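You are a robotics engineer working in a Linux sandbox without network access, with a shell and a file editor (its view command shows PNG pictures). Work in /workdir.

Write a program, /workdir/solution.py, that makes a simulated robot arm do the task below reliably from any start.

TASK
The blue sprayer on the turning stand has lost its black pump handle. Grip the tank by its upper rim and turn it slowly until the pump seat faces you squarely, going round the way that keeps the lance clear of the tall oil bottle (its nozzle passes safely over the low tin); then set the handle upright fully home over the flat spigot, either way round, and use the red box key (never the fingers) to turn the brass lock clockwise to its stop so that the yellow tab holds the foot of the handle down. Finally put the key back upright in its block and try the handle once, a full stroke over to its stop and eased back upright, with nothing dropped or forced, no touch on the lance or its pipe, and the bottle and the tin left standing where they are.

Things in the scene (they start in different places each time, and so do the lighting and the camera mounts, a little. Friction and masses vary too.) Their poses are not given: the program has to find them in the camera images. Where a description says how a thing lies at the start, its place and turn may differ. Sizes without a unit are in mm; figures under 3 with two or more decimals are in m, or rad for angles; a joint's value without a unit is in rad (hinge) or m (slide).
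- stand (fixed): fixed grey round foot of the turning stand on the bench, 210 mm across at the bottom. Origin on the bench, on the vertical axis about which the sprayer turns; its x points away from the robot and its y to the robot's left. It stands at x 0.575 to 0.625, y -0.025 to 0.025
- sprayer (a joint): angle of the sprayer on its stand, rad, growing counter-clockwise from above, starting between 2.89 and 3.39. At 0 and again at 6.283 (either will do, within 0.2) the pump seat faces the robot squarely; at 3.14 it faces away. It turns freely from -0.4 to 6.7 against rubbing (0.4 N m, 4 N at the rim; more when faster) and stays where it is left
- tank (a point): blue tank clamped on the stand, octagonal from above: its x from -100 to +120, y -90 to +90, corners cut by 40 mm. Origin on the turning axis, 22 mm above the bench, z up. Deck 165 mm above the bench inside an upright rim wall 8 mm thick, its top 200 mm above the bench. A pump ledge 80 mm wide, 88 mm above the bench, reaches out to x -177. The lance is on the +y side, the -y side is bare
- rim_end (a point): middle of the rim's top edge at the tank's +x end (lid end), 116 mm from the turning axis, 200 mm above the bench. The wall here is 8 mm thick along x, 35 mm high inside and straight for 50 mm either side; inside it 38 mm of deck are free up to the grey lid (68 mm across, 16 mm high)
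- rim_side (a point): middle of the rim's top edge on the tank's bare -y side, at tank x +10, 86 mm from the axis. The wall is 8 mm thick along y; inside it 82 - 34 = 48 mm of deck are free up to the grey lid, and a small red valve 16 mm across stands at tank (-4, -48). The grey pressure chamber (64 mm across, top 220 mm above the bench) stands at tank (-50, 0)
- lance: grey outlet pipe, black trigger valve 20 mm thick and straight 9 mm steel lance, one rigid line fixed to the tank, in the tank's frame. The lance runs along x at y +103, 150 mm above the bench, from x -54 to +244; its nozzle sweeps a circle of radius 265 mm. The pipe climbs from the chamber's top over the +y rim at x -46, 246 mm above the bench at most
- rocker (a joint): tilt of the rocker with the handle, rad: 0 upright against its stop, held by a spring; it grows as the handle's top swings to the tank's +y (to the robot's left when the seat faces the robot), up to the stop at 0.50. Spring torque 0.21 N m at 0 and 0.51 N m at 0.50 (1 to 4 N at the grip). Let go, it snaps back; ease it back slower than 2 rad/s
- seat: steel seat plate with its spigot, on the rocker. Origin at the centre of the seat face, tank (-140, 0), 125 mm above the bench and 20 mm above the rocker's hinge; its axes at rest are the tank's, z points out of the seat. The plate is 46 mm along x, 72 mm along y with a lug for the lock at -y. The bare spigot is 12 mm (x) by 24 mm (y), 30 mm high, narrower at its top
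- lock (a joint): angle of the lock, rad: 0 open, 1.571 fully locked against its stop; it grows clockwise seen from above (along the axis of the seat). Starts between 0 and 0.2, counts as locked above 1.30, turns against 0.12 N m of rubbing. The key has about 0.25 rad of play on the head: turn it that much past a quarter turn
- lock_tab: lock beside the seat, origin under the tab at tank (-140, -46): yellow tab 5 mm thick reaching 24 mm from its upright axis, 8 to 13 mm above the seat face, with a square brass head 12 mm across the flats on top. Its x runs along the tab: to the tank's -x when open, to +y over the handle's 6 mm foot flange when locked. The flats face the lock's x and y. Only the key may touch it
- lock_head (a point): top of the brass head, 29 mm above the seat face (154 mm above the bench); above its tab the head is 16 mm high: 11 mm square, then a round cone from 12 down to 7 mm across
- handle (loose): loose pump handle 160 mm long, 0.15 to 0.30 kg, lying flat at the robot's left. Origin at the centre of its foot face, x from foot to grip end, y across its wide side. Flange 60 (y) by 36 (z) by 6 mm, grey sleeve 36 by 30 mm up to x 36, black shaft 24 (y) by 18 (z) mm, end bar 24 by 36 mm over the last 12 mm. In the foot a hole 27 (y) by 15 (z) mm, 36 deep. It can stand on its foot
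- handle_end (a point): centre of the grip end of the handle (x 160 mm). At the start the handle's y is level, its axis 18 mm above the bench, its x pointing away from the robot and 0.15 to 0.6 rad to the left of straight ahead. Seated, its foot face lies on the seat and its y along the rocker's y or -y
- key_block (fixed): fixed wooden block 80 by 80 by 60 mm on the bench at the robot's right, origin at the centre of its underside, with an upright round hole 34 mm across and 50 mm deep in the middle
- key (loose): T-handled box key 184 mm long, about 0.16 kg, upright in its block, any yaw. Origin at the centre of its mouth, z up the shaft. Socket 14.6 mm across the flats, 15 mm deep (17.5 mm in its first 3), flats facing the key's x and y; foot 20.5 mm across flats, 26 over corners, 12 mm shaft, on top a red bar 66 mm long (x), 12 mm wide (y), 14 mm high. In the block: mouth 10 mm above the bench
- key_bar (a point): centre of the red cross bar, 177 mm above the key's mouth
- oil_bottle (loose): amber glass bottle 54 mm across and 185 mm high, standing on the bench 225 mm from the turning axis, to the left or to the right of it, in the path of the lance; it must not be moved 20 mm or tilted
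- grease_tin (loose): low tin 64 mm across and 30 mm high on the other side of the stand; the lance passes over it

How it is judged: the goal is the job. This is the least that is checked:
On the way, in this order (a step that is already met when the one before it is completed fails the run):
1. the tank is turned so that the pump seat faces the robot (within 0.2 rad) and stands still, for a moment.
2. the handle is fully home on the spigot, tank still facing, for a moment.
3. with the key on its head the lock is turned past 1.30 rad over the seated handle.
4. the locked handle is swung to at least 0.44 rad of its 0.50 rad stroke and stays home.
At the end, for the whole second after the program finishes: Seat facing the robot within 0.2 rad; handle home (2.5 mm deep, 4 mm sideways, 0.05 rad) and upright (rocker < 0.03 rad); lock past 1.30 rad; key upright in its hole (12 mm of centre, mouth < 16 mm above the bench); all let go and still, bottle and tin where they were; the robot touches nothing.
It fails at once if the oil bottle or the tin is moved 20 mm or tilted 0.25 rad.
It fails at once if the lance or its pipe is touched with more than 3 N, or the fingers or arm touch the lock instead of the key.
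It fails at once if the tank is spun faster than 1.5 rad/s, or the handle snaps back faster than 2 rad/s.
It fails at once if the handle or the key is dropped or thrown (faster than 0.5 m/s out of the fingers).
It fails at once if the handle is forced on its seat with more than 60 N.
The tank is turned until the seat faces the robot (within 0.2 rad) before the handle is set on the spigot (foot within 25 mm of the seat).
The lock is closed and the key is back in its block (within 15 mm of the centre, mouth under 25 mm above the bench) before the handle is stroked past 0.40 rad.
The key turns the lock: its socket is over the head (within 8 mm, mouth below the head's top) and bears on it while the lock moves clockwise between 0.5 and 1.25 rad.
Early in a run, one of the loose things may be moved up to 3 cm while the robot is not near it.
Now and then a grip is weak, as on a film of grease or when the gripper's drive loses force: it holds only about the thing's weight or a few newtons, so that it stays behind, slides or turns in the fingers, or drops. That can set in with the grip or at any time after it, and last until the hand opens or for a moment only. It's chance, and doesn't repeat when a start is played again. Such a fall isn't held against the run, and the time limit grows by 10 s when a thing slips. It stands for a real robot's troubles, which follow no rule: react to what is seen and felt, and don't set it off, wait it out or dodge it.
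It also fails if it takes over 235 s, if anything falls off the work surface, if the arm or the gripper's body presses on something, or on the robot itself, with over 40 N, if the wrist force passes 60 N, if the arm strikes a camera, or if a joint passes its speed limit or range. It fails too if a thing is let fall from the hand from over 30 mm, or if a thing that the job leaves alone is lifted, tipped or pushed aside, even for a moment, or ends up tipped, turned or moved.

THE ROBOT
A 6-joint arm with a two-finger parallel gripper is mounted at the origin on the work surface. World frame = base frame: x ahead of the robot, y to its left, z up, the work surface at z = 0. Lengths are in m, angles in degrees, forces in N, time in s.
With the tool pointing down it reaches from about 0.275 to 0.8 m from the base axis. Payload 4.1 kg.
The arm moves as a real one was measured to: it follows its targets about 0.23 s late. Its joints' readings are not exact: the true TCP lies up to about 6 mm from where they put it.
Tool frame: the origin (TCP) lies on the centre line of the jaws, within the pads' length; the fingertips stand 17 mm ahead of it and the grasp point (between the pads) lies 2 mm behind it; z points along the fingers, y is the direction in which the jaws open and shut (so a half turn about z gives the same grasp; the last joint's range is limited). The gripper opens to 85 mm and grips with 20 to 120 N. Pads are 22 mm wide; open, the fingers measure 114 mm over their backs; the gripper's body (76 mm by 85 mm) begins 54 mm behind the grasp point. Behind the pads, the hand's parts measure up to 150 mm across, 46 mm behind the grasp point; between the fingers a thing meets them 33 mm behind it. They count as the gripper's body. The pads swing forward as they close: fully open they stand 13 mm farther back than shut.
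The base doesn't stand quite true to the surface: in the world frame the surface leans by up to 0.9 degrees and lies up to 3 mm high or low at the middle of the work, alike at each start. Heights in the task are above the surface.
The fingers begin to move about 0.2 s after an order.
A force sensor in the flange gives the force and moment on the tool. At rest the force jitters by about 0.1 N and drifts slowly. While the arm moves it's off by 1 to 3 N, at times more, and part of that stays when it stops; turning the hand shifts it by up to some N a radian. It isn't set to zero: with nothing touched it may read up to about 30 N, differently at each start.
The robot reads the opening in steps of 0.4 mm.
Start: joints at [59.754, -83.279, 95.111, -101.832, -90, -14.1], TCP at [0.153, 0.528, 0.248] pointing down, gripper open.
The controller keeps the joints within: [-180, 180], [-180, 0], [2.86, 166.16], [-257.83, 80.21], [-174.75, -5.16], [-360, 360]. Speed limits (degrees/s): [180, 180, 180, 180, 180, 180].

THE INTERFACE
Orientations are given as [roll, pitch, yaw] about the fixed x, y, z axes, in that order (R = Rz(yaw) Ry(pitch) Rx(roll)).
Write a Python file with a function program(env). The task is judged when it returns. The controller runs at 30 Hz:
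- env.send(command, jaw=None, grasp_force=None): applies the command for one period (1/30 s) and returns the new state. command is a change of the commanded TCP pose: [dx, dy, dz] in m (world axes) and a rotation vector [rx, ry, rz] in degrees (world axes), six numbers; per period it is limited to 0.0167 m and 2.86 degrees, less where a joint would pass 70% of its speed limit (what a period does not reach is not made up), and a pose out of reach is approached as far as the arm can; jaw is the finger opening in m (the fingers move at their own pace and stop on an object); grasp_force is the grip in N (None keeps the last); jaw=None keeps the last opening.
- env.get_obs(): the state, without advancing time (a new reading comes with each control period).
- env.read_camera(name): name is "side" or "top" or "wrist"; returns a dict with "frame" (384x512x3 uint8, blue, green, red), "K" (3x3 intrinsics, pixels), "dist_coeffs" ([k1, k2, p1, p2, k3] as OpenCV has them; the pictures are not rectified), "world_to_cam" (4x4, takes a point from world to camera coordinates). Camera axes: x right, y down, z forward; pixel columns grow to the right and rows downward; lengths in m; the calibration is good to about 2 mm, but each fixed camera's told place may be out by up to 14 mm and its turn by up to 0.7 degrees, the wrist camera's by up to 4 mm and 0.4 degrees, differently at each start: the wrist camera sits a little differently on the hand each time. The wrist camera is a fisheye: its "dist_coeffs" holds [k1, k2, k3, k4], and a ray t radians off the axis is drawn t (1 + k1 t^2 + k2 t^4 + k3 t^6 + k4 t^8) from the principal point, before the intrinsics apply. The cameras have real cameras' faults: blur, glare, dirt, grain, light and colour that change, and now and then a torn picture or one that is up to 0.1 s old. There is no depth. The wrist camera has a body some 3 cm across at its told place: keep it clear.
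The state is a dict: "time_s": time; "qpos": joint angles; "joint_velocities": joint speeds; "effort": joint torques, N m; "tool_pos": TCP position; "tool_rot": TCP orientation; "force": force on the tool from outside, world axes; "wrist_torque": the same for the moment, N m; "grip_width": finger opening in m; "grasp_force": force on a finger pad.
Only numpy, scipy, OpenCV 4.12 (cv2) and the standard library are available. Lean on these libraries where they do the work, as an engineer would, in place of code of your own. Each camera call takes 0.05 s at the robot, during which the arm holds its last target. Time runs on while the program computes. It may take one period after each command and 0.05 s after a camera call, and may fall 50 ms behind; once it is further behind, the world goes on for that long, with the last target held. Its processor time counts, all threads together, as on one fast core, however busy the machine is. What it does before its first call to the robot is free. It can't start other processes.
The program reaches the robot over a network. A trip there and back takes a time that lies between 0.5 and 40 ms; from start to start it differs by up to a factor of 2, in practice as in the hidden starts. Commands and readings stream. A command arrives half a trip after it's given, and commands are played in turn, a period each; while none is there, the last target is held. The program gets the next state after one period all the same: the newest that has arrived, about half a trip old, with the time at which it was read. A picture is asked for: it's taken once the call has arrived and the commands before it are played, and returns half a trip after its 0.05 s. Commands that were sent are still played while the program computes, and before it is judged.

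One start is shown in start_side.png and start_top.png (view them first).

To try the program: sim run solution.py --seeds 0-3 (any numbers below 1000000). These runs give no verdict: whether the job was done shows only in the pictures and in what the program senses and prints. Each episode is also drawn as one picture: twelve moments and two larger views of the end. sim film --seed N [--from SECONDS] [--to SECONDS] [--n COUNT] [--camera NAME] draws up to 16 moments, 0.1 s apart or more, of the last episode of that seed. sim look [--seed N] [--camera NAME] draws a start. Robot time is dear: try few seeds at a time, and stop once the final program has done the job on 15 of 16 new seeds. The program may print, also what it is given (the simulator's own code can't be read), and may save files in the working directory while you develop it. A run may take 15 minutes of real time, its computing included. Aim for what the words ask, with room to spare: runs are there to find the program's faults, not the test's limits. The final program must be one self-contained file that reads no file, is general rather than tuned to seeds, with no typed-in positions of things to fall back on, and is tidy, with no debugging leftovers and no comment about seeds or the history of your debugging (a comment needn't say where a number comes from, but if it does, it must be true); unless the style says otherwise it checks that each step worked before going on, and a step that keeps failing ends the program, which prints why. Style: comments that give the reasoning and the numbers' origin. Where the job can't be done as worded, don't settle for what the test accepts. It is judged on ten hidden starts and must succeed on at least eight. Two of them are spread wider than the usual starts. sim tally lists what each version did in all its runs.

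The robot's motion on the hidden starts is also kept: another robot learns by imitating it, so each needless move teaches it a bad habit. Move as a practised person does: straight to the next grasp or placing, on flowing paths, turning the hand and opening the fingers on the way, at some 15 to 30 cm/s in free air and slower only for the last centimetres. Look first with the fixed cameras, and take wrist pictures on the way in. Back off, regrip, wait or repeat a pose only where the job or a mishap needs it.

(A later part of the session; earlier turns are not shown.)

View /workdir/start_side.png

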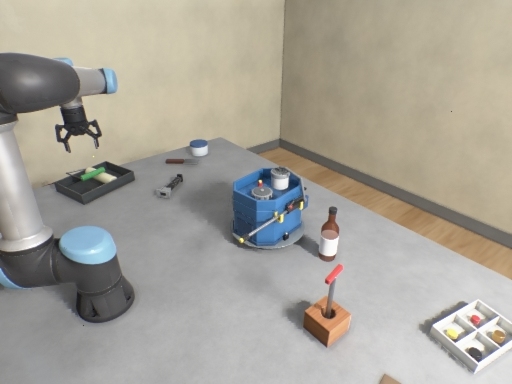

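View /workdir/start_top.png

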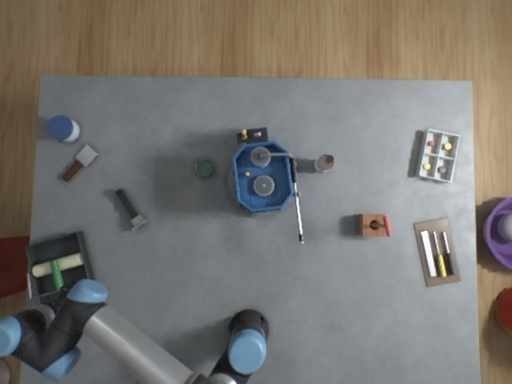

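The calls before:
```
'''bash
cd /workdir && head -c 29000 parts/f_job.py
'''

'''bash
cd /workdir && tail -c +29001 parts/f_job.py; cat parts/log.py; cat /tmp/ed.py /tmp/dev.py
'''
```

```text


# ---------------------------------------------------------------- the job
CRUISE = 0.295  # TCP height at which the fingertips clear the pipe (246 mm) by 3 cm
HIGH = 0.37  # and at which they clear the seated handle and a key standing on the lock (323 mm)
LEVEL = 0.008  # rad: spread of the bench's lean (up to 0.9 degrees), as a prior for fits
# Offsets tried when a part stands on top of its mate: rings finer than its 3 mm of play.
PROBES = np.vstack([circle(0.0025, n=4)[[2, 0, 1, 3]], circle(0.0048, n=8)])


def attempts(what, step, recover, tries=4):
    """Run a step; after a mishap recover and run it again. The last mishap ends the job."""
    for attempt in range(tries):
        try:
            if attempt:
                recover()
            return step()
        except Failure as why:
            if attempt == tries - 1:
                raise Failure(f"{what} keeps failing: {why}") from None
            print(f"{what}: {why}; trying again")


def clearance(pose, opening, obstacles):
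    """Least distance from the hand, camera and forearm to upright cylinders (x, y, radius, top)."""
    w = opening / 2
    balls = [(x, s * y, z, r) for s in (1, -1) for x, y, z, r in (  # centres and radii, tool frame
        (0.005, w + 0.004, 0.011, 0.006), (-0.005, w + 0.004, 0.011, 0.006), (0, w + 0.005, -0.010, 0.011),
        (0, w + 0.018, -0.030, 0.015), (0, 0.052, -0.055, 0.018))]
    balls += [(0, 0, z, 0.043) for z in np.arange(-0.085, -0.27, -0.03)] + [(0.068, 0.022, -0.125, 0.022)]
    balls, T, q = np.array(balls), tool(pose), joints(pose)[0]
    left = np.array([-np.sin(q[0]), np.cos(q[0]), 0])
    wrist = T[:3, 3] - 0.2564 * T[:3, 2] - 0.1 * np.cross(T[:3, 2], left)
    elbow = apply(frame((0, 0, 0.163), q[0], q[1]), (0.425, 0, 0))
    arm = np.vstack([wrist, wrist - 0.07 * left, np.linspace(wrist - 0.134 * left, elbow, 7)])
    centres, radii = np.vstack([apply(T, balls[:, :3]), arm]), np.r_[balls[:, 3], [0.045] * len(arm)]
    obstacles = np.array(obstacles)
    beside = norm(centres[:, None, :2] - obstacles[:, :2], axis=2) - obstacles[:, 2]
    above = centres[:, 2:] - obstacles[:, 3]
    return (np.hypot(np.maximum(beside, 0), np.maximum(above, 0)) - radii[:, None]).min()


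def reach_margin(pose):
    """How far the arm is from full stretch (also 8 cm higher up) and from folding on to itself."""
    return min(0.8 - joints(shifted(pose, dz=0.08))[1], joints(pose)[1] - 0.15)


def centred(held, point):
    """A thing's pose in the tool frame after the jaws have closed on it: they turn it square to
    their faces and centre the gripped point between them."""
    axis = held[:3, np.abs(held[1, :3]).argmax()]
    turn = Rotation.align_vectors([[0, np.sign(axis[1]), 0]], [axis])[0].as_rotvec()
    at = apply(held, point)
    return twist([0, -at[1], 0, *turn], at) @ held


def red_bar(plan, where):
    """The key's bar. Its lack of green tells its red from the block's orange."""
    return plan.blob(-plan.green, rectangle(-0.033, 0.033, -0.006, 0.006), np.arange(0, np.pi, 0.13), 0.008, where)


def fit_lying(view, lie, middle, yaw):
    """Fit a thing lying on the bench, from the point 80 mm along it. The pose is its lying frame."""
    start = frame((*middle, 0), yaw) @ frame((-0.08, 0, 0)) @ lie.rest @ lie.body
    axes = np.kron(np.eye(2), np.abs(lie.body[:3, :3].T))  # from the lying frame's axes to its own
    seen = fit(view, lie.shape, start, axes @ [0.01, 0.01, 0.004, LEVEL, LEVEL, 0.05],
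               axes @ [0.014, 0.006, 0.004, 0, 0, 0.05], pivot=apply(inv(lie.body), (0.06, 0, 0)))
    return seen._replace(pose=seen.pose @ inv(lie.body))


class Job:
    """What is known of the scene, and the steps of the task."""

    def __init__(self, env):
        self.env, self.arm = env, Arm(env)
        self.top_error = None  # what the top camera is off by, learnt at the tank
        self.lie = self.lying = None  # how and where the thing to be taken next lies on the bench
        self.fell = False  # whether it got there by falling
        self.held = self.grip_point = None  # pose of the thing in the tool frame; where it is gripped
        self.fell_at, self.looks = None, 0  # where it left the hand, and how often it was looked for
        self.seated = self.locked = self.lock_tried = self.key_straightened = False
        self.key_at = "block"  # or "lock", "bench", "hand"

    def say(self, text):
        print(f"{self.arm.obs['time_s']:5.1f} s  {text}")

    def run(self):
        self.arm.calibrate_camera()
        attempts("finding the sprayer", self.survey, lambda: self.arm.wait(0.2))
        self.arm.jaw = 0.032  # the inner finger then keeps 11 mm from the lid
        self.arm.glide((self.at_rim(self.angle, 0.07), FAST))
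        attempts("turning the tank", self.turn_tank, self.leave_rim, 5)
        attempts("finding the handle", self.find_handle, self.look_from_above)
        attempts("fitting the handle", self.fit_handle, self.recover_handle, 7)
        attempts("locking the handle", self.lock_handle, self.recover_key, 8)
        attempts("trying the handle", self.try_handle, self.leave_handle)
        self.say("done")

    # ------------------------------------------------------------ finding things from above
    def look_from_above(self):
        self.overview = View(self.env.read_camera("top"))
        if self.top_error is not None:
            self.overview.T = self.overview.T @ frame((*self.top_error, 0))
        return self.overview

    def survey(self):
        """Tank, key block, tin and bottle. The thresholds are under half of the least score seen."""
        view = self.look_from_above()
        plan = Plan(view, (0.30, 0.90), (-0.36, 0.36), RIM_HEIGHT, 0.006)
        *axis, self.angle, blue = plan.blob(plan.blue, octagon() / 1e3, np.pi + np.arange(-0.48, 0.49, 0.08))
        self.tank = frame((*axis, 0), self.angle)
        plan = Plan(view, (0.15, 0.85), (-0.68, -0.05), 0.055, 0.005)
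        *block, _, orange = plan.blob(-plan.blue, rectangle(-0.04, 0.04, -0.04, 0.04),
                                      where=plan.distance(axis) > 0.19)
        if blue < 0.08 or orange < 0.08:
            raise Failure("the tank and the key block are not both in sight")
        self.block = frame((*block, 0))
        plan = Plan.around(view, block, 0.06, 0.187, 0.002)
        self.bar_yaw = red_bar(plan, plan.distance(block) < 0.02)[2]

        # The green tin is the surer sight; the bottle must then show on the other side.
        low, high = (Plan.around(view, axis, 0.34, z, 0.005) for z in (0.03, 0.11))
        ring = (np.abs(low.distance(axis) - 0.225) < 0.06) & (np.abs(low.y - axis[1]) > 0.14)
        *tin, _, green = low.blob(low.green, circle(0.03), where=ring)
        across = (high.y - axis[1]) * (tin[1] - axis[1]) < 0
        *bottle, _, red = high.blob(high.red, circle(0.027), where=ring & across & (high.distance(block) > 0.085))
        if green < 0.035 or red < 0.015:
            raise Failure("cannot tell the bottle from the tin")
        self.tin, self.bottle = np.array(tin), np.array(bottle)
        # The nozzle starts on the robot's side of the tank and must pass round the tin's side.
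        self.goal = 2 * np.pi if tin[1] < axis[1] else 0.0

    def find_handle(self):
        """Done after the turn, since a loose thing may have been nudged by then. A tin or bottle
        that the arm now hides keeps its place."""
        view = self.overview
        low, high = Plan.around(view, self.tin, 0.1, 0.03, 0.003), Plan.around(view, self.bottle, 0.1, 0.11, 0.003)
        *tin, _, green = low.blob(low.green, circle(0.03), where=low.distance(self.tin) < 0.04)
        *bottle, _, red = high.blob(high.red, circle(0.027), where=high.distance(self.bottle) < 0.04)
        if green > 0.06:
            self.tin = np.array(tin)
        if red > 0.04:
            self.bottle = np.array(bottle)
        plan = Plan(view, (0.15, 0.85), (0.03, 0.70), 0.027, 0.0035)
        x, y, yaw, score = plan.contour(HANDLE_FLAT.outline, np.arange(-0.25, 1.05, 0.08),
                                        plan.distance(self.tank[:2, 3]) > 0.22)
        if score < 0.02:
            raise Failure("no handle in sight")
        self.lie, self.lying = HANDLE_FLAT, frame((x, y, 0.018), yaw) @ frame((-0.08, 0, 0))

    def obstacles(self):
        """The scene as upright cylinders: tank, ledge, pipe and lance, then the rest."""
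        on_tank = [(0.03, 0, 0.105, 0.2), (-0.01, 0, 0.105, 0.2), (-0.14, 0.005, 0.05, 0.155),
                   (-0.14, -0.05, 0.028, 0.155), (-0.14, 0, 0.025, 0.285 * self.seated)]
        on_tank += [(-0.046, y, 0.02, 0.246) for y in (0, 0.05, 0.1)]
        on_tank += [(x, 0.103, 0.02, 0.165) for x in np.arange(-0.05, 0.26, 0.03)]
        return [*((*apply(self.tank, (x, y, 0))[:2], r, top) for x, y, r, top in on_tank),
                (*self.bottle, 0.027, 0.185), (*self.tin, 0.032, 0.03), (*self.block[:2, 3], 0.055, 0.06),
                (*self.block[:2, 3], 0.035, 0.195 * (self.key_at == "block")), (0, 0, 0.08, 0.23)]

    # ------------------------------------------------------------ 1. turning the tank
    def at_rim(self, angle, height=0.0):
        """Hand over the rim's lid end, jaws across the wall, with the tank at this angle."""
        at = apply(frame(self.tank[:3, 3], angle), (RIM_RADIUS, 0, RIM_HEIGHT + height))
        return np.array([*at, angle - np.pi / 2, 0, 0])

    def measure_tank(self, spread):
        """Fit the rim in a wrist picture, the tank's angle being known to within `spread`."""
        view, axis = self.arm.look(), self.tank[:2, 3]
        plan = Plan.around(view, axis, 0.2, RIM_HEIGHT, 0.005)
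        x, y, angle, _ = plan.blob(plan.blue, octagon() / 1e3, self.angle + np.arange(-spread, spread, 0.06),
                                   where=plan.distance(axis) < (0.055 if self.top_error is None else 0.012))
        seen = fit(view, TANK, frame((x, y, 0), angle), [0.01, 0.01, 0.005, LEVEL, LEVEL, 0.1],
                   [0.012, 0.012, 0, 0, 0, 0.09], pivot=(0, 0, RIM_HEIGHT))
        if seen.found < 0.55:
            raise Failure("the rim is not where it was expected")
        self.angle += wrap(heading(seen.pose) - self.angle)
        self.tank = frame(apply(seen.pose, (0, 0, RIM_HEIGHT)) - (0, 0, RIM_HEIGHT), self.angle)
        self.seat = self.tank @ SEAT_ON_TANK
        if self.top_error is None:
            self.top_error = axis - self.tank[:2, 3]
            for place in (self.tin, self.bottle, self.block[:2, 3]):
                place -= self.top_error

    def turn_tank(self):
        arm = self.arm
        self.measure_tank(0.2 if self.top_error is None else 0.6)
        # The pads take the top 21 mm of the 35 mm wall.
        arm.glide((self.at_rim(self.angle, 0.03), FAST / 2), (self.at_rim(self.angle, -0.004), NEAR), guard=15)
        arm.grip(40, 0.008)
        wall, start = arm.width, self.angle
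        offset = arm.pose[:3] - self.at_rim(start)[:3]
        # 0.7 rad/s is half the limit. The hand gives way across the rim and up and down, for the
        # axis is known only to a few mm and leans; along the rim it drives.
        ramp = np.hanning(27) / np.hanning(27).sum()
        periods = max(1, round(abs(self.goal - start) / 0.7 / DT))
        for share in np.cumsum(np.convolve(np.ones(periods) / periods, ramp)):
            self.angle = start + share * (self.goal - start)
            along, give = np.array([-np.sin(self.angle), np.cos(self.angle), 0]), arm.give(1.3)
            offset += give - along * (along @ give)
            arm.step(shifted(self.at_rim(self.angle), *offset))
            if arm.width > wall + 0.003 or norm(arm.force) > 38:  # a lagging wall prises the jaws open
                raise Failure("the rim slipped in the fingers")
        # Both pictures are taken while the fingers open.
        arm.jaw = 0.032
        arm.step(arm.pose)
        self.look_from_above()
        self.measure_tank(0.3)
        arm.release(0.032)
        if abs(self.angle - self.goal) > 0.08:
            raise Failure("the tank stayed behind")
        self.say(f"the seat faces the robot, {wrap(self.angle):+.2f} rad off")

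    def leave_rim(self):
        self.arm.release(0.032)
        self.arm.glide((np.r_[self.arm.pose[:2], RIM_HEIGHT + 0.07, self.arm.pose[3:]], FAST / 2))

    # ------------------------------------------------------------ taking things from the bench
    def plan_grasp(self, places, tilts, alongs):
        """Choose where and how to take the lying thing so that it can go to one of the places
        (poses of its lying frame) without a regrip. Returns (room, hand pose, place, along, opening).

        The hand leans towards the thing's top end by `tilt`, and so after a quarter turn away from
        it by the rest. Too much tilt is out of reach at the bench, too little folds the arm up.
        """
        obstacles, best = self.obstacles(), (-np.inf,)
        for place, tilt, along, gap in itertools.product(places, np.radians(tilts), alongs, (0.022, 0.012)):
            grasp = tool([along, 0, self.lie.lift, np.pi, -tilt, 0])
            pose, end = self.arm.pose_of(self.lying @ grasp), self.arm.pose_of(place @ grasp)
            opening = self.lie.width + gap
            room = min(clearance(pose, opening, obstacles), reach_margin(pose), reach_margin(end))
            if self.lie is KEY_FLAT:  # the handle's place, among the obstacles, is known to be roomy enough
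                room = min(room, clearance(end, opening, obstacles))
            if room > best[0] + 0.002:
                best = room, pose, place, along, opening
            if room > 0.02:
                break
        return best

    def choose_grasp(self, places):
        """Straight to one of the places or, from a tight spot, first to where the handle lay."""
        best = self.plan_grasp(places(), (45, 38, 30, 22), self.lie.alongs)
        if best[0] < 0 and self.fell:
            relay = self.plan_grasp([self.free_spot @ self.lie.rest], (0, 20, -20, 40, -40), (0.09, 0.06, 0.125))
            if relay[0] > best[0]:
                best = relay
        if best[0] < -0.006:  # the model of the hand errs on the large side by about this much
            raise Failure("there is no room to take it")
        return best[1:]

    def see_lying(self, view, lies, near, radius, yaws):
        """Find a thing on the bench whose middle is within `radius` of a point."""
        plan = Plan.around(view, near, radius + 0.12, 0.008 if lies[0] is KEY_FLAT else 0.027, 0.0025 + radius / 200)
        where, found = plan.distance(near) < radius, []
        if lies[0] is KEY_FLAT:
            x, y, yaw, score = red_bar(plan, (plan.distance(near) < radius + 0.1)
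                                       & (plan.distance(self.tank[:2, 3]) > 0.1))
            starts = [(KEY_FLAT, (x - 0.097 * np.cos(a), y - 0.097 * np.sin(a)), a)
                      for a in (yaw + np.pi / 2, yaw - np.pi / 2) if score > 0.05]
        else:
            peaks = [(lie, *plan.contour(lie.outline, yaws, where)) for lie in lies]
            # After a fall either end may be the foot, and it is the fit that tells.
            starts = [(lie, (x, y), yaw + flip) for lie, x, y, yaw, score in peaks
                      for flip in (0, np.pi)[:len(lies)] if score > 0 or radius < 0.1]
        for lie, middle, yaw in starts:
            try:
                found.append((fit_lying(view, lie, middle, yaw), lie))
            except Failure:  # hidden by the hand
                pass
        seen, lie = max(found, key=lambda f: f[0].evidence, default=(None, None))
        if seen is None or seen.found < 0.55:
            raise Failure("it is not to be seen on the bench")
        self.lie, self.lying = lie, seen.pose

    def seek_fallen(self, lies):
        """Look round from above the place of the fall; if that fails, from the next side."""
        arm, self.fell = self.arm, True
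        self.looks += 1
        side = (0, 0.15, -0.15)[self.looks % 3]
        spot = self.fell_at + (0, side)
        spot *= np.clip(norm(spot) - 0.03, 0.33, 0.7) / norm(spot)
        arm.travel(arm.pose_of(tool([*spot, HIGH, np.pi, 0, 0])), HIGH)
        self.see_lying(arm.look(), lies, self.fell_at, 0.25, np.arange(0, 2 * np.pi, 0.12))

    def take_lying(self, places):
        """Pick the thing up from the bench. Returns the place it is bound for."""
        arm = self.arm
        pose, _, _, arm.jaw = self.choose_grasp(places)
        arm.travel(shifted(pose, dz=0.07), HIGH if self.fell else CRUISE)
        lies = (HANDLE_FLAT, HANDLE_ON_EDGE) if self.fell and self.lie is not KEY_FLAT else (self.lie,)
        self.see_lying(arm.look(), lies, apply(self.lying, (0.08, 0, 0))[:2], 0.05,
                       heading(self.lying) + np.arange(-0.2, 0.21, 0.05))
        if not self.fell:
            self.free_spot = self.lying @ inv(self.lie.rest)
        pose, place, along, opening = self.choose_grasp(places)
        if norm(pose[3:] - arm.pose[3:]) > 0.6:
            raise Failure("it lies otherwise than it seemed to")
        arm.jaw = opening
        arm.glide((shifted(pose, dz=0.03), FAST / 2), (shifted(pose, dz=0.008), NEAR), (pose, NEAR / 2), guard=12)
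        if self.lie is KEY_FLAT:  # the thin shaft needs the very tips, so feel for the bench
            arm.tare()
            arm.lower(arm.pose[2], [0, 0.012], [0.01, 0.01])
            arm.glide((shifted(arm.pose, dz=0.0025), NEAR), blend=0.2)
        arm.grip(100, self.lie.width)
        self.take(self.lying @ self.lie.body, apply(inv(self.lie.body), (along, 0, 0)))
        if place[2, 0] < 0.5:  # still lying there: only on its way to more room
            arm.travel(shifted(self.hand_for(place @ self.lie.body), dz=0.012), HIGH)
            arm.tare()
            arm.lower(arm.pose[2], [0, 0.02], [0.012, 0.012])
            arm.release(opening)
            self.lying = place
            return self.take_lying(places)
        return place @ self.lie.body

    def take(self, pose, grip_point):
        """Note that the fingers now hold the thing that was at this pose."""
        self.arm.holding, self.grip_point = self.arm.width, grip_point
        self.held = centred(inv(tool(self.arm.pose)) @ pose, grip_point)
        self.fell_at = None

    def note_fall(self):
        """Open the empty hand, and remember where it was when the thing left it."""
        if self.fell_at is None:
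            self.fell_at, self.looks = self.arm.obs["tool_pos"][:2].copy(), -1
        self.arm.release(0.046)

    def hand_for(self, place):
        """Hand pose that puts the thing in the fingers at this place."""
        return self.arm.pose_of(place @ inv(self.held))

    # ------------------------------------------------------------ putting one part on another
    def measure_seat(self, view, shape, height_error, others=()):
        seen = fit(view, shape, self.seat, [0.01, 0.01, height_error, LEVEL, LEVEL, 0.03],
                   [0.012, 0.012, 1.5 * height_error, 0, 0, 0], others)
        if seen.found < 0.55:
            raise Failure("the seat is not where it was expected")
        self.seat = frame(seen.pose[:3, 3], heading(seen.pose))

    def mate(self, place, height, depths, speeds, home, dodge):
        """Lower the held part from `height` above its place. Whenever it stands on something,
        dodge(times it has stood at this depth before) moves it aside. It is on when it stands within
        home[0] of its place, or within home[1] and dodging has got it no deeper."""
        arm = self.arm
        start = shifted(self.hand_for(place), dz=height)
        arm.glide((shifted(start, dz=0.006), FAST / 3), (start, NEAR / 2), blend=0.45)
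        arm.tare()
        lowest, stood = np.inf, 0
        while True:
            touched = arm.lower(start[2], depths, speeds)
            left = height + arm.pose[2] - start[2]
            lowest, stood = (left, 0) if left < lowest - 0.002 else (lowest, stood + 1)
            if not touched or left < home[stood > 0]:
                return
            if stood == len(PROBES):
                raise Failure("it would not go on")
            dodge(stood)

    def feel_about(self, stood):
        """The spigot narrows in steps of 2 mm, which do not guide a foot that lands on one. So lift
        it a hair and try beside; a wall felt on the way says that the middle is the other way."""
        arm = self.arm
        if not stood:
            self.stood_at = arm.pose[:2].copy()
        arm.glide((shifted(arm.pose, dz=0.0015), NEAR), blend=0.2)
        arm.settle()
        wall = arm.slide(self.stood_at + PROBES[stood])
        if wall is not None:
            arm.slide(arm.pose[:2] + 0.0037 * wall)  # a step's width and half the play

    def follow_cone(self, stood):
        """The head's cone, or the corner the socket stands on, pushes the key towards the middle.
        That is under a newton, but on a lever of 0.43 m it shows well in the sensor's moment. The
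        key's mouth yields 1 mm per N; a further millimetre brings it within the socket's play."""
        arm = self.arm
        arm.wait(0.1)
        push = np.array([-arm.moment[1], arm.moment[0]]) / 0.43
        way = np.clip(push + np.clip(push / 0.15, -1, 1), -3, 3) / 1e3
        turn = 0.07 * (1, -2, 1)[(stood - 1) % 3] if stood else 0.0  # in case the flats are askew
        arm.glide((arm.pose + (*way, 0.001, turn, 0, 0), NEAR / 3), blend=0.2)

    # ------------------------------------------------------------ 2. the handle
    def fit_handle(self):
        arm = self.arm
        if self.seated:
            return
        if not arm.holding:
            # One that fell on its edge is gripped across its narrow side, and goes on from the right.
            self.take_lying(lambda: [self.seat @ UPRIGHT @ inv(self.lie.body)])
            hover = self.over_seat()
            if self.fell:
                arm.glide((np.r_[arm.pose[:2], HIGH, arm.pose[3:]], FAST),
                          (np.r_[hover[:2] - (0.03, 0), HIGH - 0.02, hover[3:]], FAST), (hover, FAST / 2))
            else:  # up and a little back, away from the bottle; upright by the time it is beside the seat
                up = shifted(arm.pose, *-0.04 * self.lying[:2, 0], 0.12)
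                arm.glide((up, FAST), (shifted(hover, -0.025, 0.08, 0.01), FAST), (hover, FAST / 2))
        view = arm.look()
        self.measure_seat(view, SEAT, 0.004, [(HANDLE, self.measure_held_handle(view))])
        # Slow where it can strike: on the spigot's steps (30 to 22 mm up) and on the seat.
        self.mate(self.seat @ UPRIGHT, 0.035, [0, 0.015, 0.019, 0.026, 0.030, 0.040],
                  [0.012, 0.012, 0.03, 0.03, 0.009, 0.009], (0.006, 0.012), self.feel_about)
        # In a weak grip the hand would have slid down the handle without feeling the spigot.
        foot = self.measure_held_handle(arm.look())
        if foot[2, 3] - self.seat[2, 3] > 0.014:
            raise Failure("it has slid in the fingers and is not home")
        arm.release(self.lie.width + 0.022)
        self.seated = True
        self.say("the handle is home")

    def over_seat(self):
        """The foot 30 mm over the spigot, which then shows in the picture beneath it."""
        return shifted(self.hand_for(self.seat @ UPRIGHT), dz=0.06)

    def measure_held_handle(self, view):
        """Fit the handle in the fingers, where it can slide and turn between the pads."""
        across = np.eye(3)[np.abs(self.held[1, :3]).argmax()]
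        along = np.array([1.0, 0, 0])
        deep = 1 - across - along
        slips = [view.hand @ self.held @ twist([*(slide * along), *(turn * across)], self.grip_point)
                 for slide in np.linspace(-0.06, 0.06, 41) for turn in np.linspace(-0.45, 0.45, 31)]
        fits = [fit(view, HANDLE, start, [*(0.003 - 0.002 * across), *(0.01 + 0.02 * across)],
                    [*(0.007 * along + 0.006 * deep), *(0.07 * across)], pivot=self.grip_point)
                for start in (view.hand @ self.held, likeliest(view, HANDLE, slips))]
        seen = fits[int(fits[1].evidence > 1.05 * fits[0].evidence)]  # no slip, unless clearly so
        if seen.found < 0.5:
            raise Failure("it is not to be seen in the fingers")
        self.held = inv(view.hand) @ seen.pose
        self.grip_point = along * apply(inv(self.held), (0, 0, 0))
        return seen.pose

    def recover_handle(self):
        arm = self.arm
        if arm.holding:  # lift it off the spigot, and look and try again
            hover = self.over_seat()
            return arm.glide((np.r_[arm.pose[:2], hover[2], arm.pose[3:]], NEAR), (hover, NEAR))
        first = self.fell_at is None
        self.note_fall()
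        if first and arm.pose[2] < 0.13:  # it hardly left the bench, so look again from the same place
            self.fell = self.fell or arm.obs["tool_pos"][2] > 0.075
            return
        if first and norm(self.fell_at - self.seat[:2, 3]) < 0.03 and self.regrip_on_seat():
            return
        self.seek_fallen((HANDLE_FLAT, HANDLE_ON_EDGE))

    def regrip_on_seat(self):
        """If the handle has dropped on to the spigot it is home, or else is taken again there."""
        arm = self.arm
        grasp = inv(self.held)
        arm.glide((shifted(arm.pose, *-0.05 * tool(arm.pose)[:3, 2]), FAST / 2))
        view, home = arm.look(), self.seat @ UPRIGHT
        perches = [home @ twist([up, 0, 0, 0, a, b]) for up in (0, 0.022, 0.026)
                   for a in np.linspace(-0.21, 0.21, 15) for b in np.linspace(-0.21, 0.21, 15)]
        seen = fit(view, HANDLE, likeliest(view, HANDLE, perches), [0.003, 0.002, 0.002, 0.05, 0.03, 0.03],
                   [0.004, 0.003, 0.003, 0, 0.02, 0.02])
        if seen.found < 0.75:
            return False
        self.seated = seen.pose[2, 3] - self.seat[2, 3] < 0.008
        if not self.seated:
            arm.glide((arm.pose_of(seen.pose @ grasp), NEAR), guard=12)
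            arm.grip(100, self.lie.width)
            self.take(seen.pose, self.grip_point)
            self.recover_handle()
        return True

    # ------------------------------------------------------------ 3. the lock
    def lock_handle(self):
        arm = self.arm
        if self.key_at == "bench":
            self.rescue_key()
        if not self.locked:
            if not arm.holding:
                self.pick_key()
            self.turn_lock()
        if self.key_at != "block":
            if not arm.holding:
                self.pick_key()
            self.return_key()
        self.check_lock_and_key()

    def key_stand(self):
        """Where the key's mouth is when it stands in its block or on the lock's head."""
        return apply(self.block, (0, 0, 0.01)) if self.key_at == "block" else apply(self.seat, (0, LOCK_Y, 0.014))

    def pick_key(self):
        """Take the standing key by its bar."""
        arm, in_block = self.arm, self.key_at == "block"
        # Either way round will do: that nearer to the hand's yaws at the seat and at the lock.
        middle = arm.pose[3] + wrap(np.pi + 0.35 - arm.pose[3])
        yaw = middle + wrap(self.bar_yaw - middle, np.pi)
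        hover = np.array([*self.key_stand() + (0, 0, 0.24), yaw, 0, 0])
        arm.jaw = 0.05
        if arm.pose[4] > 0.3 and norm(arm.pose[:2] - self.seat[:2, 3]) < 0.08:
            # Coming from the handle: off it along the fingers, and round it on the robot's side.
            back = shifted(arm.pose, *-0.075 * tool(arm.pose)[:3, 2])
            aside = back + 0.3 * (hover - back)
            aside[[0, 2]] = back[0], CRUISE
            arm.glide((back, FAST), (aside, FAST), (hover, FAST))
        else:
            arm.travel(hover, HIGH)

        view, hides = arm.look(), []
        if in_block:
            self.measure_block(view)
            hides = [(BLOCK, self.block)]
        # The mouth is taken to be in the middle; the bar shows the yaw and any lean.
        mouth = self.key_stand()
        plan = Plan.around(view, mouth, 0.1, mouth[2] + 0.171, 0.002)
        x, y, turn, red = red_bar(plan, plan.distance(mouth) < 0.05)
        lean = np.array([mouth[1] - y, x - mouth[0], 0]) / 0.177
        key = twist([*mouth, *lean * (norm(lean) > 0.04)]) @ frame(yaw=yaw + wrap(turn - yaw, np.pi))
        seen = fit(view, KEY, key, [0.0005, 0.0005, 0.001, 0.02, 0.02, 0.1], [0, 0, 0, 0.04, 0.04, 0.12], hides)
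        if red < 0.045 or seen.found < 0.5:
            if self.fell_at is not None:
                self.key_at = "bench"
            raise Failure("the key does not stand there")
        # The bar in the middle of the pads, whose tips then hold the shaft too.
        key, leaning = seen.pose, seen.pose[2, 2] < np.cos(0.04)
        grip = apply(key, KEY_BAR - (0, 0, 0.005))
        T = (key if leaning else frame(yaw=heading(key))) @ frame(roll=np.pi)
        T[:3, 3] = grip
        pose = arm.pose_of(T)
        arm.jaw = 0.036
        arm.glide((shifted(pose, *-0.035 * T[:3, 2]), FAST / 2), (pose, NEAR), guard=12)
        arm.grip(80, 0.012)
        self.take(key, KEY_BA
```

```text
R)
        self.bar_yaw, self.key_at = heading(key), "hand"
        if leaning:
            arm.glide((self.hand_for(frame(mouth + (0, 0, 0.002), heading(key))), NEAR))

    def measure_block(self, view):
        centre = self.block[:2, 3]
        plan = Plan.around(view, centre, 0.11, 0.06, 0.003)
        x, y, turn, _ = plan.blob(-plan.blue, rectangle(-0.04, 0.04, -0.04, 0.04), np.arange(-0.75, 0.8, 0.15),
                                  where=plan.distance(centre) < 0.04)
        seen = fit(view, BLOCK, frame((x, y, 0), turn), [0.01, 0.01, 0.005, LEVEL, LEVEL, 0.1],
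                   [0.01, 0.01, 0, 0, 0, 0.1], pivot=(0, 0, 0.06))
        if seen.found < 0.5:
            raise Failure("the key block is not where it was expected")
        self.block = frame(apply(seen.pose, (0, 0, 0.06)) - (0, 0, 0.06), heading(seen.pose))

    def measure_held_key(self, view):
        """Seen end-on, the key is better known from its pick than from a picture, which is good to
        about 4 mm along it. So only a clear slide out of the fingers is believed."""
        key = view.hand @ self.held
        seen = fit(view, KEY, key, [1e-4, 7e-4, 0.01, 1e-4, 1e-4, 0.01], [0, 0, 0.02, 0, 0, 0])
        slide = (inv(key) @ seen.pose)[2, 3]
        if slide < -0.005:
            self.held = self.held @ frame((0, 0, slide))
        return view.hand @ self.held

    def lock_angle(self, view):
        """Direction of the yellow tab, clockwise from open."""
        angles, radii = np.meshgrid(np.arange(-0.6, 2.2, 0.05), np.arange(0.012, 0.023, 0.002))
        ring = np.dstack([-radii * np.cos(angles), LOCK_Y + radii * np.sin(angles), np.full_like(radii, 0.013)])
        b, g, r = cv2.split(np.log(view.sample(view.project(apply(self.seat, ring))) + 8))
        yellow = ((g + r) / 2 - b).mean(0)
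        weight = np.maximum(yellow - (yellow.max() + yellow.min()) / 2, 0)
        return float(weight @ angles[0] / (weight.sum() + 1e-9))

    def key_on_lock(self, angle):
        """The key fully on the head of the lock at this angle. The hand starts with the camera on
        the side away from the handle, and ends with it towards the robot."""
        return self.seat @ frame((0, LOCK_Y, 0.014), -np.pi / 2 - angle)

    def turn_lock(self):
        arm = self.arm
        # The mouth 2 cm over the head and off to the robot's side, so that the key does not hide it.
        hover = shifted(self.hand_for(self.key_on_lock(0.1)), -0.05, -0.01, 0.035)
        if norm(arm.pose[:2] - hover[:2]) < 0.1:
            arm.glide((np.r_[arm.pose[:2], hover[2], arm.pose[3:]], NEAR), (hover, FAST / 2))
        else:  # straight up out of the hole, then on up over the bottle's top
            out = shifted(arm.pose, dz=0.09)
            high = out + (hover - out) * [0.1, 0.1, 0, 0.3, 0.3, 0.3] + (0, 0, 0.105, 0, 0, 0)
            arm.glide((shifted(arm.pose, dz=0.02), NEAR), (out, FAST), (high, FAST), (hover, FAST))
        view = arm.look()
        self.measure_seat(view, UNLOCKED, 0.0015, [(KEY, self.measure_held_key(view)), (HANDLE, self.seat @ UPRIGHT)])
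        # An untouched lock is at 0 to 0.2 rad, so 0.1 is always within the key's play.
        angle = self.lock_angle(view) if self.lock_tried else 0.1
        # The lead-in meets the head's cone 15 mm above home and the flats meet 7 mm above; the
        # key's height is known to about 3 mm.
        self.mate(self.key_on_lock(angle), 0.02, [0, 0.015, 0.028], [0.014, 0.012, 0.009],
                  (-0.01 if self.lock_tried else 0.0025, 0.006), self.follow_cone)
        arm.glide((shifted(arm.pose, dz=0.0012), NEAR), blend=0.2)
        self.lock_tried = True

        # Under the lock's rubbing the play measures 0.43 rad rather than 0.25. At the stop the moment
        # rises by only 0.06 N m, and 0.2 rad later the socket would ride over the head's corners.
        # So the turn ends at the first rise, felt against the stretch just before it.
        due = np.pi / 2 - angle + 0.43
        turned, rate, felt = 0.0, 0.0, []
        while turned < due + 0.13:
            rate = min(rate + 2.5 * DT, np.interp(due - turned, [0.2, 0.45], [0.3, 0.9]))
            self.turn_key(rate * DT)
            turned += rate * DT
            felt.append(arm.moment[2])
            if arm.width > arm.holding + 0.002:
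                raise Failure("the key turns in the fingers")
            if turned > due - 0.15 and len(felt) > 10 and np.mean(felt[-3:]) - np.median(felt[-22:-7]) > 0.03:
                break
        for share in np.hanning(14) / np.hanning(14).sum():
            self.turn_key(-0.3 * share)  # back into the play, so that the key lifts off freely
        # The sensor drifts as the hand turns; the rubbing (0.12 N m) shows as the drop on letting up.
        if np.mean(felt[-3:]) - arm.moment[2] < 0.05:
            raise Failure("the key did not bear on the lock")
        self.locked = True
        self.say("the lock is at its stop")

    def turn_key(self, angle):
        """Clockwise about the upright through the key's mouth. Turning shifts the force reading by
        up to 12 N, so the hand gives way only beyond that."""
        arm = self.arm
        mouth = (tool(arm.pose) @ self.held)[:3, 3]
        at = apply(twist([*arm.give(2, 12)[:2], 0, 0, 0, -angle], mouth), arm.pose[:3])
        arm.step(np.r_[at, arm.pose[3] - angle, arm.pose[4:]])

    def return_key(self):
        arm = self.arm
        self.bar_yaw = heading(tool(arm.pose) @ self.held)
        place = frame(apply(self.block, (0, 0, 0.01)), self.bar_yaw)
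        hover = shifted(self.hand_for(place), dz=0.075)  # the mouth 25 mm over the block
        if norm(arm.pose[:2] - hover[:2]) < 0.05:
            arm.glide((np.r_[arm.pose[:2], hover[2], arm.pose[3:]], NEAR), (hover, NEAR))
        else:  # straight off the head, and over the bottle's top until nearly there
            off = np.r_[arm.pose[:2], self.seat[2, 3] + 0.245, arm.pose[3:]]
            high = off + 0.85 * (hover - off)
            high[2] = hover[2] + 0.12
            arm.glide((arm.pose + 0.25 * (off - arm.pose), NEAR), (off, FAST), (high, FAST), (hover, FAST))
        self.measure_held_key(arm.look())
        self.put_in_block(place)

    def put_in_block(self, place):
        """Slow at the lip of the hole (50 mm above its floor) and for the last 9 mm."""
        self.mate(place, 0.056, [0, 0.008, 0.014, 0.038, 0.047, 0.064],
                  [0.022, 0.022, 0.06, 0.06, 0.012, 0.012], (0.03, 0.03), self.feel_about)
        self.arm.release(0.04)
        self.key_at = "block"
        self.say("the key is in its block")

    def check_lock_and_key(self):
        """From over the handle, on the way to the stroke: the tab is across and the key stands."""
        arm, hover = self.arm, self.on_handle(0, 0.20)
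        arm.jaw = 0.046
        if norm(arm.pose[:2] - hover[:2]) > 0.15 and arm.pose[2] < 0.22:
            arm.glide((shifted(arm.pose, dz=0.07), FAST), (shifted(hover, dy=-0.08), FAST), (hover, FAST))
        else:
            arm.travel(hover, HIGH)
        view = arm.look()
        self.measure_seat(view, SEATED, 0.0007)
        angle = self.lock_angle(view)
        self.say(f"the tab stands at {angle:.2f} rad")
        if angle < 1.38:  # the reading is good to about 0.05 rad
            self.locked = False
            raise Failure("the lock is not closed")
        plan = Plan.around(self.look_from_above(), self.block[:2, 3], 0.06, 0.187, 0.002)
        if red_bar(plan, plan.distance(self.block[:2, 3]) < 0.016)[3] < 0.03 and not self.key_straightened:
            self.key_straightened = True
            self.pick_key()
            self.return_key()
            self.check_lock_and_key()

    def recover_key(self):
        arm = self.arm
        at_lock = norm(arm.pose[:2] - apply(self.seat, (0, LOCK_Y, 0))[:2]) < 0.03
        if arm.holding and self.key_at == "hand":
            if at_lock and (arm.weak or arm.width > arm.holding + 0.002) and arm.pose[2] < self.seat[2, 3] + 0.192:
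                self.bar_yaw, self.key_at = heading(tool(arm.pose) @ self.held), "lock"  # leave it standing there
                self.note_fall()
            elif not self.locked:  # a fresh grip in the block restores what is known of the key
                self.return_key()
            return
        if self.key_at == "hand":
            at_block = norm(arm.pose[:2] - self.block[:2, 3]) < 0.03
            self.bar_yaw = heading(tool(arm.pose) @ self.held)
            self.key_at = "block" if at_block else "lock" if at_lock else "bench"
            self.note_fall()
        elif self.key_at == "bench" and self.fell_at is None:
            self.note_fall()
        arm.release(0.046)

    def rescue_key(self):
        """A fallen key is taken by its shaft like the handle, stood in its block, and left there."""
        arm = self.arm
        self.seek_fallen((KEY_FLAT,))
        mouth = apply(self.block, (0, 0, 0.01))
        ahead = np.arctan2(mouth[1], mouth[0])
        place = self.take_lying(lambda: [frame(mouth, ahead + turn) @ UPRIGHT for turn in (0, 0.6, -0.6, 1.2, -1.2)])
        arm.travel(shifted(self.hand_for(place), dz=0.08), HIGH)
        view = arm.look()
        seen = fit(view, KEY, view.hand @ self.held, [0.001, 0.003, 0.003, 0.03, 0.01, 0.1],
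                   [0, 0.005, 0.008, 0.06, 0, 0], pivot=self.grip_point)
        self.held = inv(view.hand) @ seen.pose
        self.put_in_block(place)
        self.bar_yaw = heading(place)
        arm.glide((shifted(arm.pose, *-0.08 * tool(arm.pose)[:3, 2]), FAST / 2))

    # ------------------------------------------------------------ 4. the trial stroke
    def on_handle(self, swing, height=0.143):
        """Hand over the handle's top 17 mm, swung with it about the hinge 20 mm under the seat."""
        return self.arm.pose_of(self.seat @ twist([0, 0, 0, -swing, 0, 0], (0, 0, -0.02))
                                @ tool([0, 0, height, np.pi, 0, 0]))

    def try_handle(self):
        arm = self.arm
        arm.glide((self.on_handle(0, 0.175), FAST / 2), (self.on_handle(0), NEAR), guard=15)
        arm.grip(70, 0.024)
        width, offset = arm.width, arm.pose[:3] - self.on_handle(0)[:3]

        def swing_to(swing, press):
            """The hand leans on the handle, or the spring (0.51 N m) would tip the foot over the edge
            of its flange (30 mm out) and up against the tab. Sideways it leads."""
            offset[0] += arm.give(2)[0]
            offset[2] = max(offset[2] + np.clip(2 * GIVE * (arm.force[2] - press), -0.01, 0.01) * DT, -0.005)
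            arm.step(shifted(self.on_handle(swing), *offset))

        # At the stop the moment against the swing rises by about 0.2 N m each period, five times as
        # fast as anywhere on the way. With the give of the pads that comes by 0.54 rad.
        swing, rate, loose, felt = 0.0, 0.0, False, []
        while swing < 0.55 and norm(arm.force) < 32 and not loose:
            rate = min(rate + 1.2 * DT, np.interp(swing, [0.38, 0.48], [0.45, 0.12]))
            swing += rate * DT
            swing_to(swing, 15)
            felt.append(arm.moment[0])
            loose = arm.width > width + 0.002
            if swing > 0.51 and felt[-4] - felt[-1] > 0.35:
                break
        self.say(f"stroke of {swing:.2f} rad")
        periods = round(np.interp(swing, [0, 0.5], [10, 52]))  # back at no more than 0.5 rad/s
        for u in np.linspace(0, np.pi, periods):
            swing_to(swing * (1 + np.cos(u)) / 2, np.interp(u, [2.2, 3.0], [15, 3]))
        arm.release(0.046)
        if loose or swing < 0.5:
            raise Failure("the stroke was cut short")
        self.leave_handle()
        if abs(heading(self.seat)) > 0.17 or self.lock_angle(self.last_view) < 1.33:
            self.say("warning: the tank or the lock has moved")

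    def leave_handle(self):
        """Let go and lift clear, and see how the seat stands now."""
        arm = self.arm
        arm.release(0.046)
        arm.glide((self.on_handle(0, 0.20), FAST))
        self.last_view = arm.look()
        self.measure_seat(self.last_view, SEATED, 0.0007)
        self.say(f"the seat is {heading(self.seat):+.2f} rad off, the tab at {self.lock_angle(self.last_view):.2f} rad")


def program(env):
    try:
        Job(env).run()
    except Failure as why:
        print("Stopped:", why)


import pickle as _pk, time as _tm, traceback as _tb, os as _os
LOG = {'steps': [], 'shots': [], 'notes': []}
class _Spy:
    def __init__(s, env): s.e = env
    def get_obs(s): return s.e.get_obs()
    def send(s, c, jaw=None, grasp_force=None):
        o = s.e.send(c, jaw=jaw, grasp_force=grasp_force)
        LOG['steps'].append((np.array(c), jaw, o)); return o
    def read_camera(s, n):
        c = s.e.read_camera(n); LOG['shots'].append((n, c, s.e.get_obs())); return c
_program = program
def program(env):
    try: _program(_Spy(env))
    except Exception: print(_tb.format_exc())
    finally:
        name = 'data/run_%d.pkl' % (_tm.time() * 1000 % 1e9)
        _pk.dump(LOG, open(name, 'wb')); print('LOG', name)
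_fit = fit
def fit(views, shape, pose, sigma, search=None, others=(), pivot=(0, 0, 0)):
    r = _fit(views, shape, pose, sigma, search, others, pivot)
    nm = lambda s: [k for k, v in globals().items() if v is s][0]
    v = views
    LOG['notes'].append(dict(shot=len(LOG['shots']) - 1, T=v.T, hand=getattr(v, 'hand', None), shape=nm(shape), pose=pose, sigma=sigma,
                             search=search, others=[(nm(s), p) for s, p in others], pivot=pivot, out=tuple(r)))
    return r
np.set_printoptions(precision=2, suppress=True, linewidth=200)
_mate, _lower, _look = Job.mate, Arm.lower, Arm.look
def mate(s, place, height, *a):
    A = s.arm; A._start = shifted(s.hand_for(place), dz=0)
    _mate(s, place, height, *a)
    if TRUTH and height < .05:
        p0 = A.pose.copy(); key = height < .03
        A.glide((shifted(p0, dz=.003), NEAR), blend=.2); A.wait(.3); c = A.pose.copy(); out = []
        for ax in (0, 1):
            w = []
            for sg in (1, -1):
                for i in range(60):
                    d = np.zeros(6); d[ax] = sg * .0002; A.step(A.pose + d)
                    f = np.array([-A.moment[1], A.moment[0]]) / .43 if key else A.force
                    if -sg * f[ax] > (.8 if key else 2): break
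                w.append(A.obs['tool_pos'][ax]); A.recoil(0); A.pose[2] = c[2]
            c[ax] = np.mean(w); A.glide((c, NEAR), blend=.2); out += [(c[ax] - A._start[ax]) * 1e3, (w[0] - w[1]) * 1e3]
        print('TRUTH', 'key' if key else 'handle', np.array(out), 'z %.1f' % ((p0[2] - A._start[2]) * 1e3))
        LOG.setdefault('truth', []).append((key, tool(np.r_[c[:2], p0[2:]]), len(LOG['notes'])))
        A.glide((np.r_[c[:2], p0[2:]], NEAR / 4), blend=.3)
    A._start = None
def lower(s, *a):
    r = _lower(s, *a)
    if getattr(s, '_start', None) is not None: print('%5.1f    lower' % s.obs['time_s'], r, (s.pose - s._start)[:3] * 1e3, 'F', s.force, 'M', s.moment)
    return r
Job.mate, Arm.lower = mate, lower
_pg = Job.plan_grasp
def pg(s, *a):
    r = _pg(s, *a); print('      plan room %.3f pitch %.0f along %.3f open %.3f' % (r[0], np.degrees(r[1][4]), r[3], r[4]), s.lying[:3, 3] * 1e3, '%.2f' % heading(s.lying), s.lie.width); return r
Job.plan_grasp = pg
def sub(f,a,b):
    f='/workdir/parts/'+f;s=open(f).read();assert a in s,(f,a);open(f,'w').write(s.replace(a,b))
import pickle,glob,time,sys
exec(open('/workdir/solution.py').read())
sys.path.insert(0,'/tmp')
from sheet import sheet
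np.set_printoptions(precision=2,suppress=True,linewidth=200)
def handT(o): r=np.radians(o['tool_rot']);return frame(o['tool_pos'],r[2],r[1],r[0])
def draw(v,items,size=110,z=5,centre=None,gain=True):
    px=[v.project(apply(T,s.points[s.visible(T,v,[*[i for i in items if i[0] is not s],*v.hand_shapes])[0]])) for s,T in items]
    c=(np.vstack(px).min(0)+np.vstack(px).max(0))/2 if centre is None else centre
    w,h=(size,size) if np.isscalar(size) else size
    x0,y0=int(c[0]-w/2),int(c[1]-h/2)
    M=np.array([[z,0,-x0*z+(z-1)/2],[0,z,-y0*z+(z-1)/2]],float)
    im=cv2.warpAffine(v.image,M,(int(w*z),int(h*z)),flags=cv2.INTER_CUBIC)
    if gain: im=np.clip(im*(235/max(np.percentile(im,98),30)),0,255).astype(np.uint8)
    for p,col in zip(px,[(0,255,0),(255,0,255),(0,255,255),(0,0,255)]):
        for q in p: cv2.circle(im,tuple(np.round((M@[*q,1])*4).astype(int)),4,col,-1,cv2.LINE_AA,2)
    return im
def pr(T,q=0):
    e=Rotation.from_matrix(T[:3,:3]).as_euler('xyz',degrees=True);print('  ',T[:3,3]*1e3,e,np.array(q))
class _U(pickle.Unpickler):
    def find_class(s,m,n): return Fit if n=='Fit' else super().find_class(m,n)
def load(f):
    L=_U(open(f if '/' in str(f) else f'/workdir/data/run_{f}.pkl','rb')).load()
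    for n in L['notes']:
        name,c,o=L['shots'][n['shot']];v=View(c,name=='wrist');v.T=n['T'];v.hand=n['hand'];v.obs=o
        if n['hand'] is not None:v.hand_shapes=[(hand_shape(o['grip_width']),n['hand'])]
        n['view']=v
    return L
def refit(n,**k):
    a=dict(shape=globals()[n['shape']],pose=n['pose'],sigma=n['sigma'],search=n['search'],others=[(globals()[s],p) for s,p in n['others']],pivot=n['pivot']);a.update(k)
    return fit(n['view'],**a)
```

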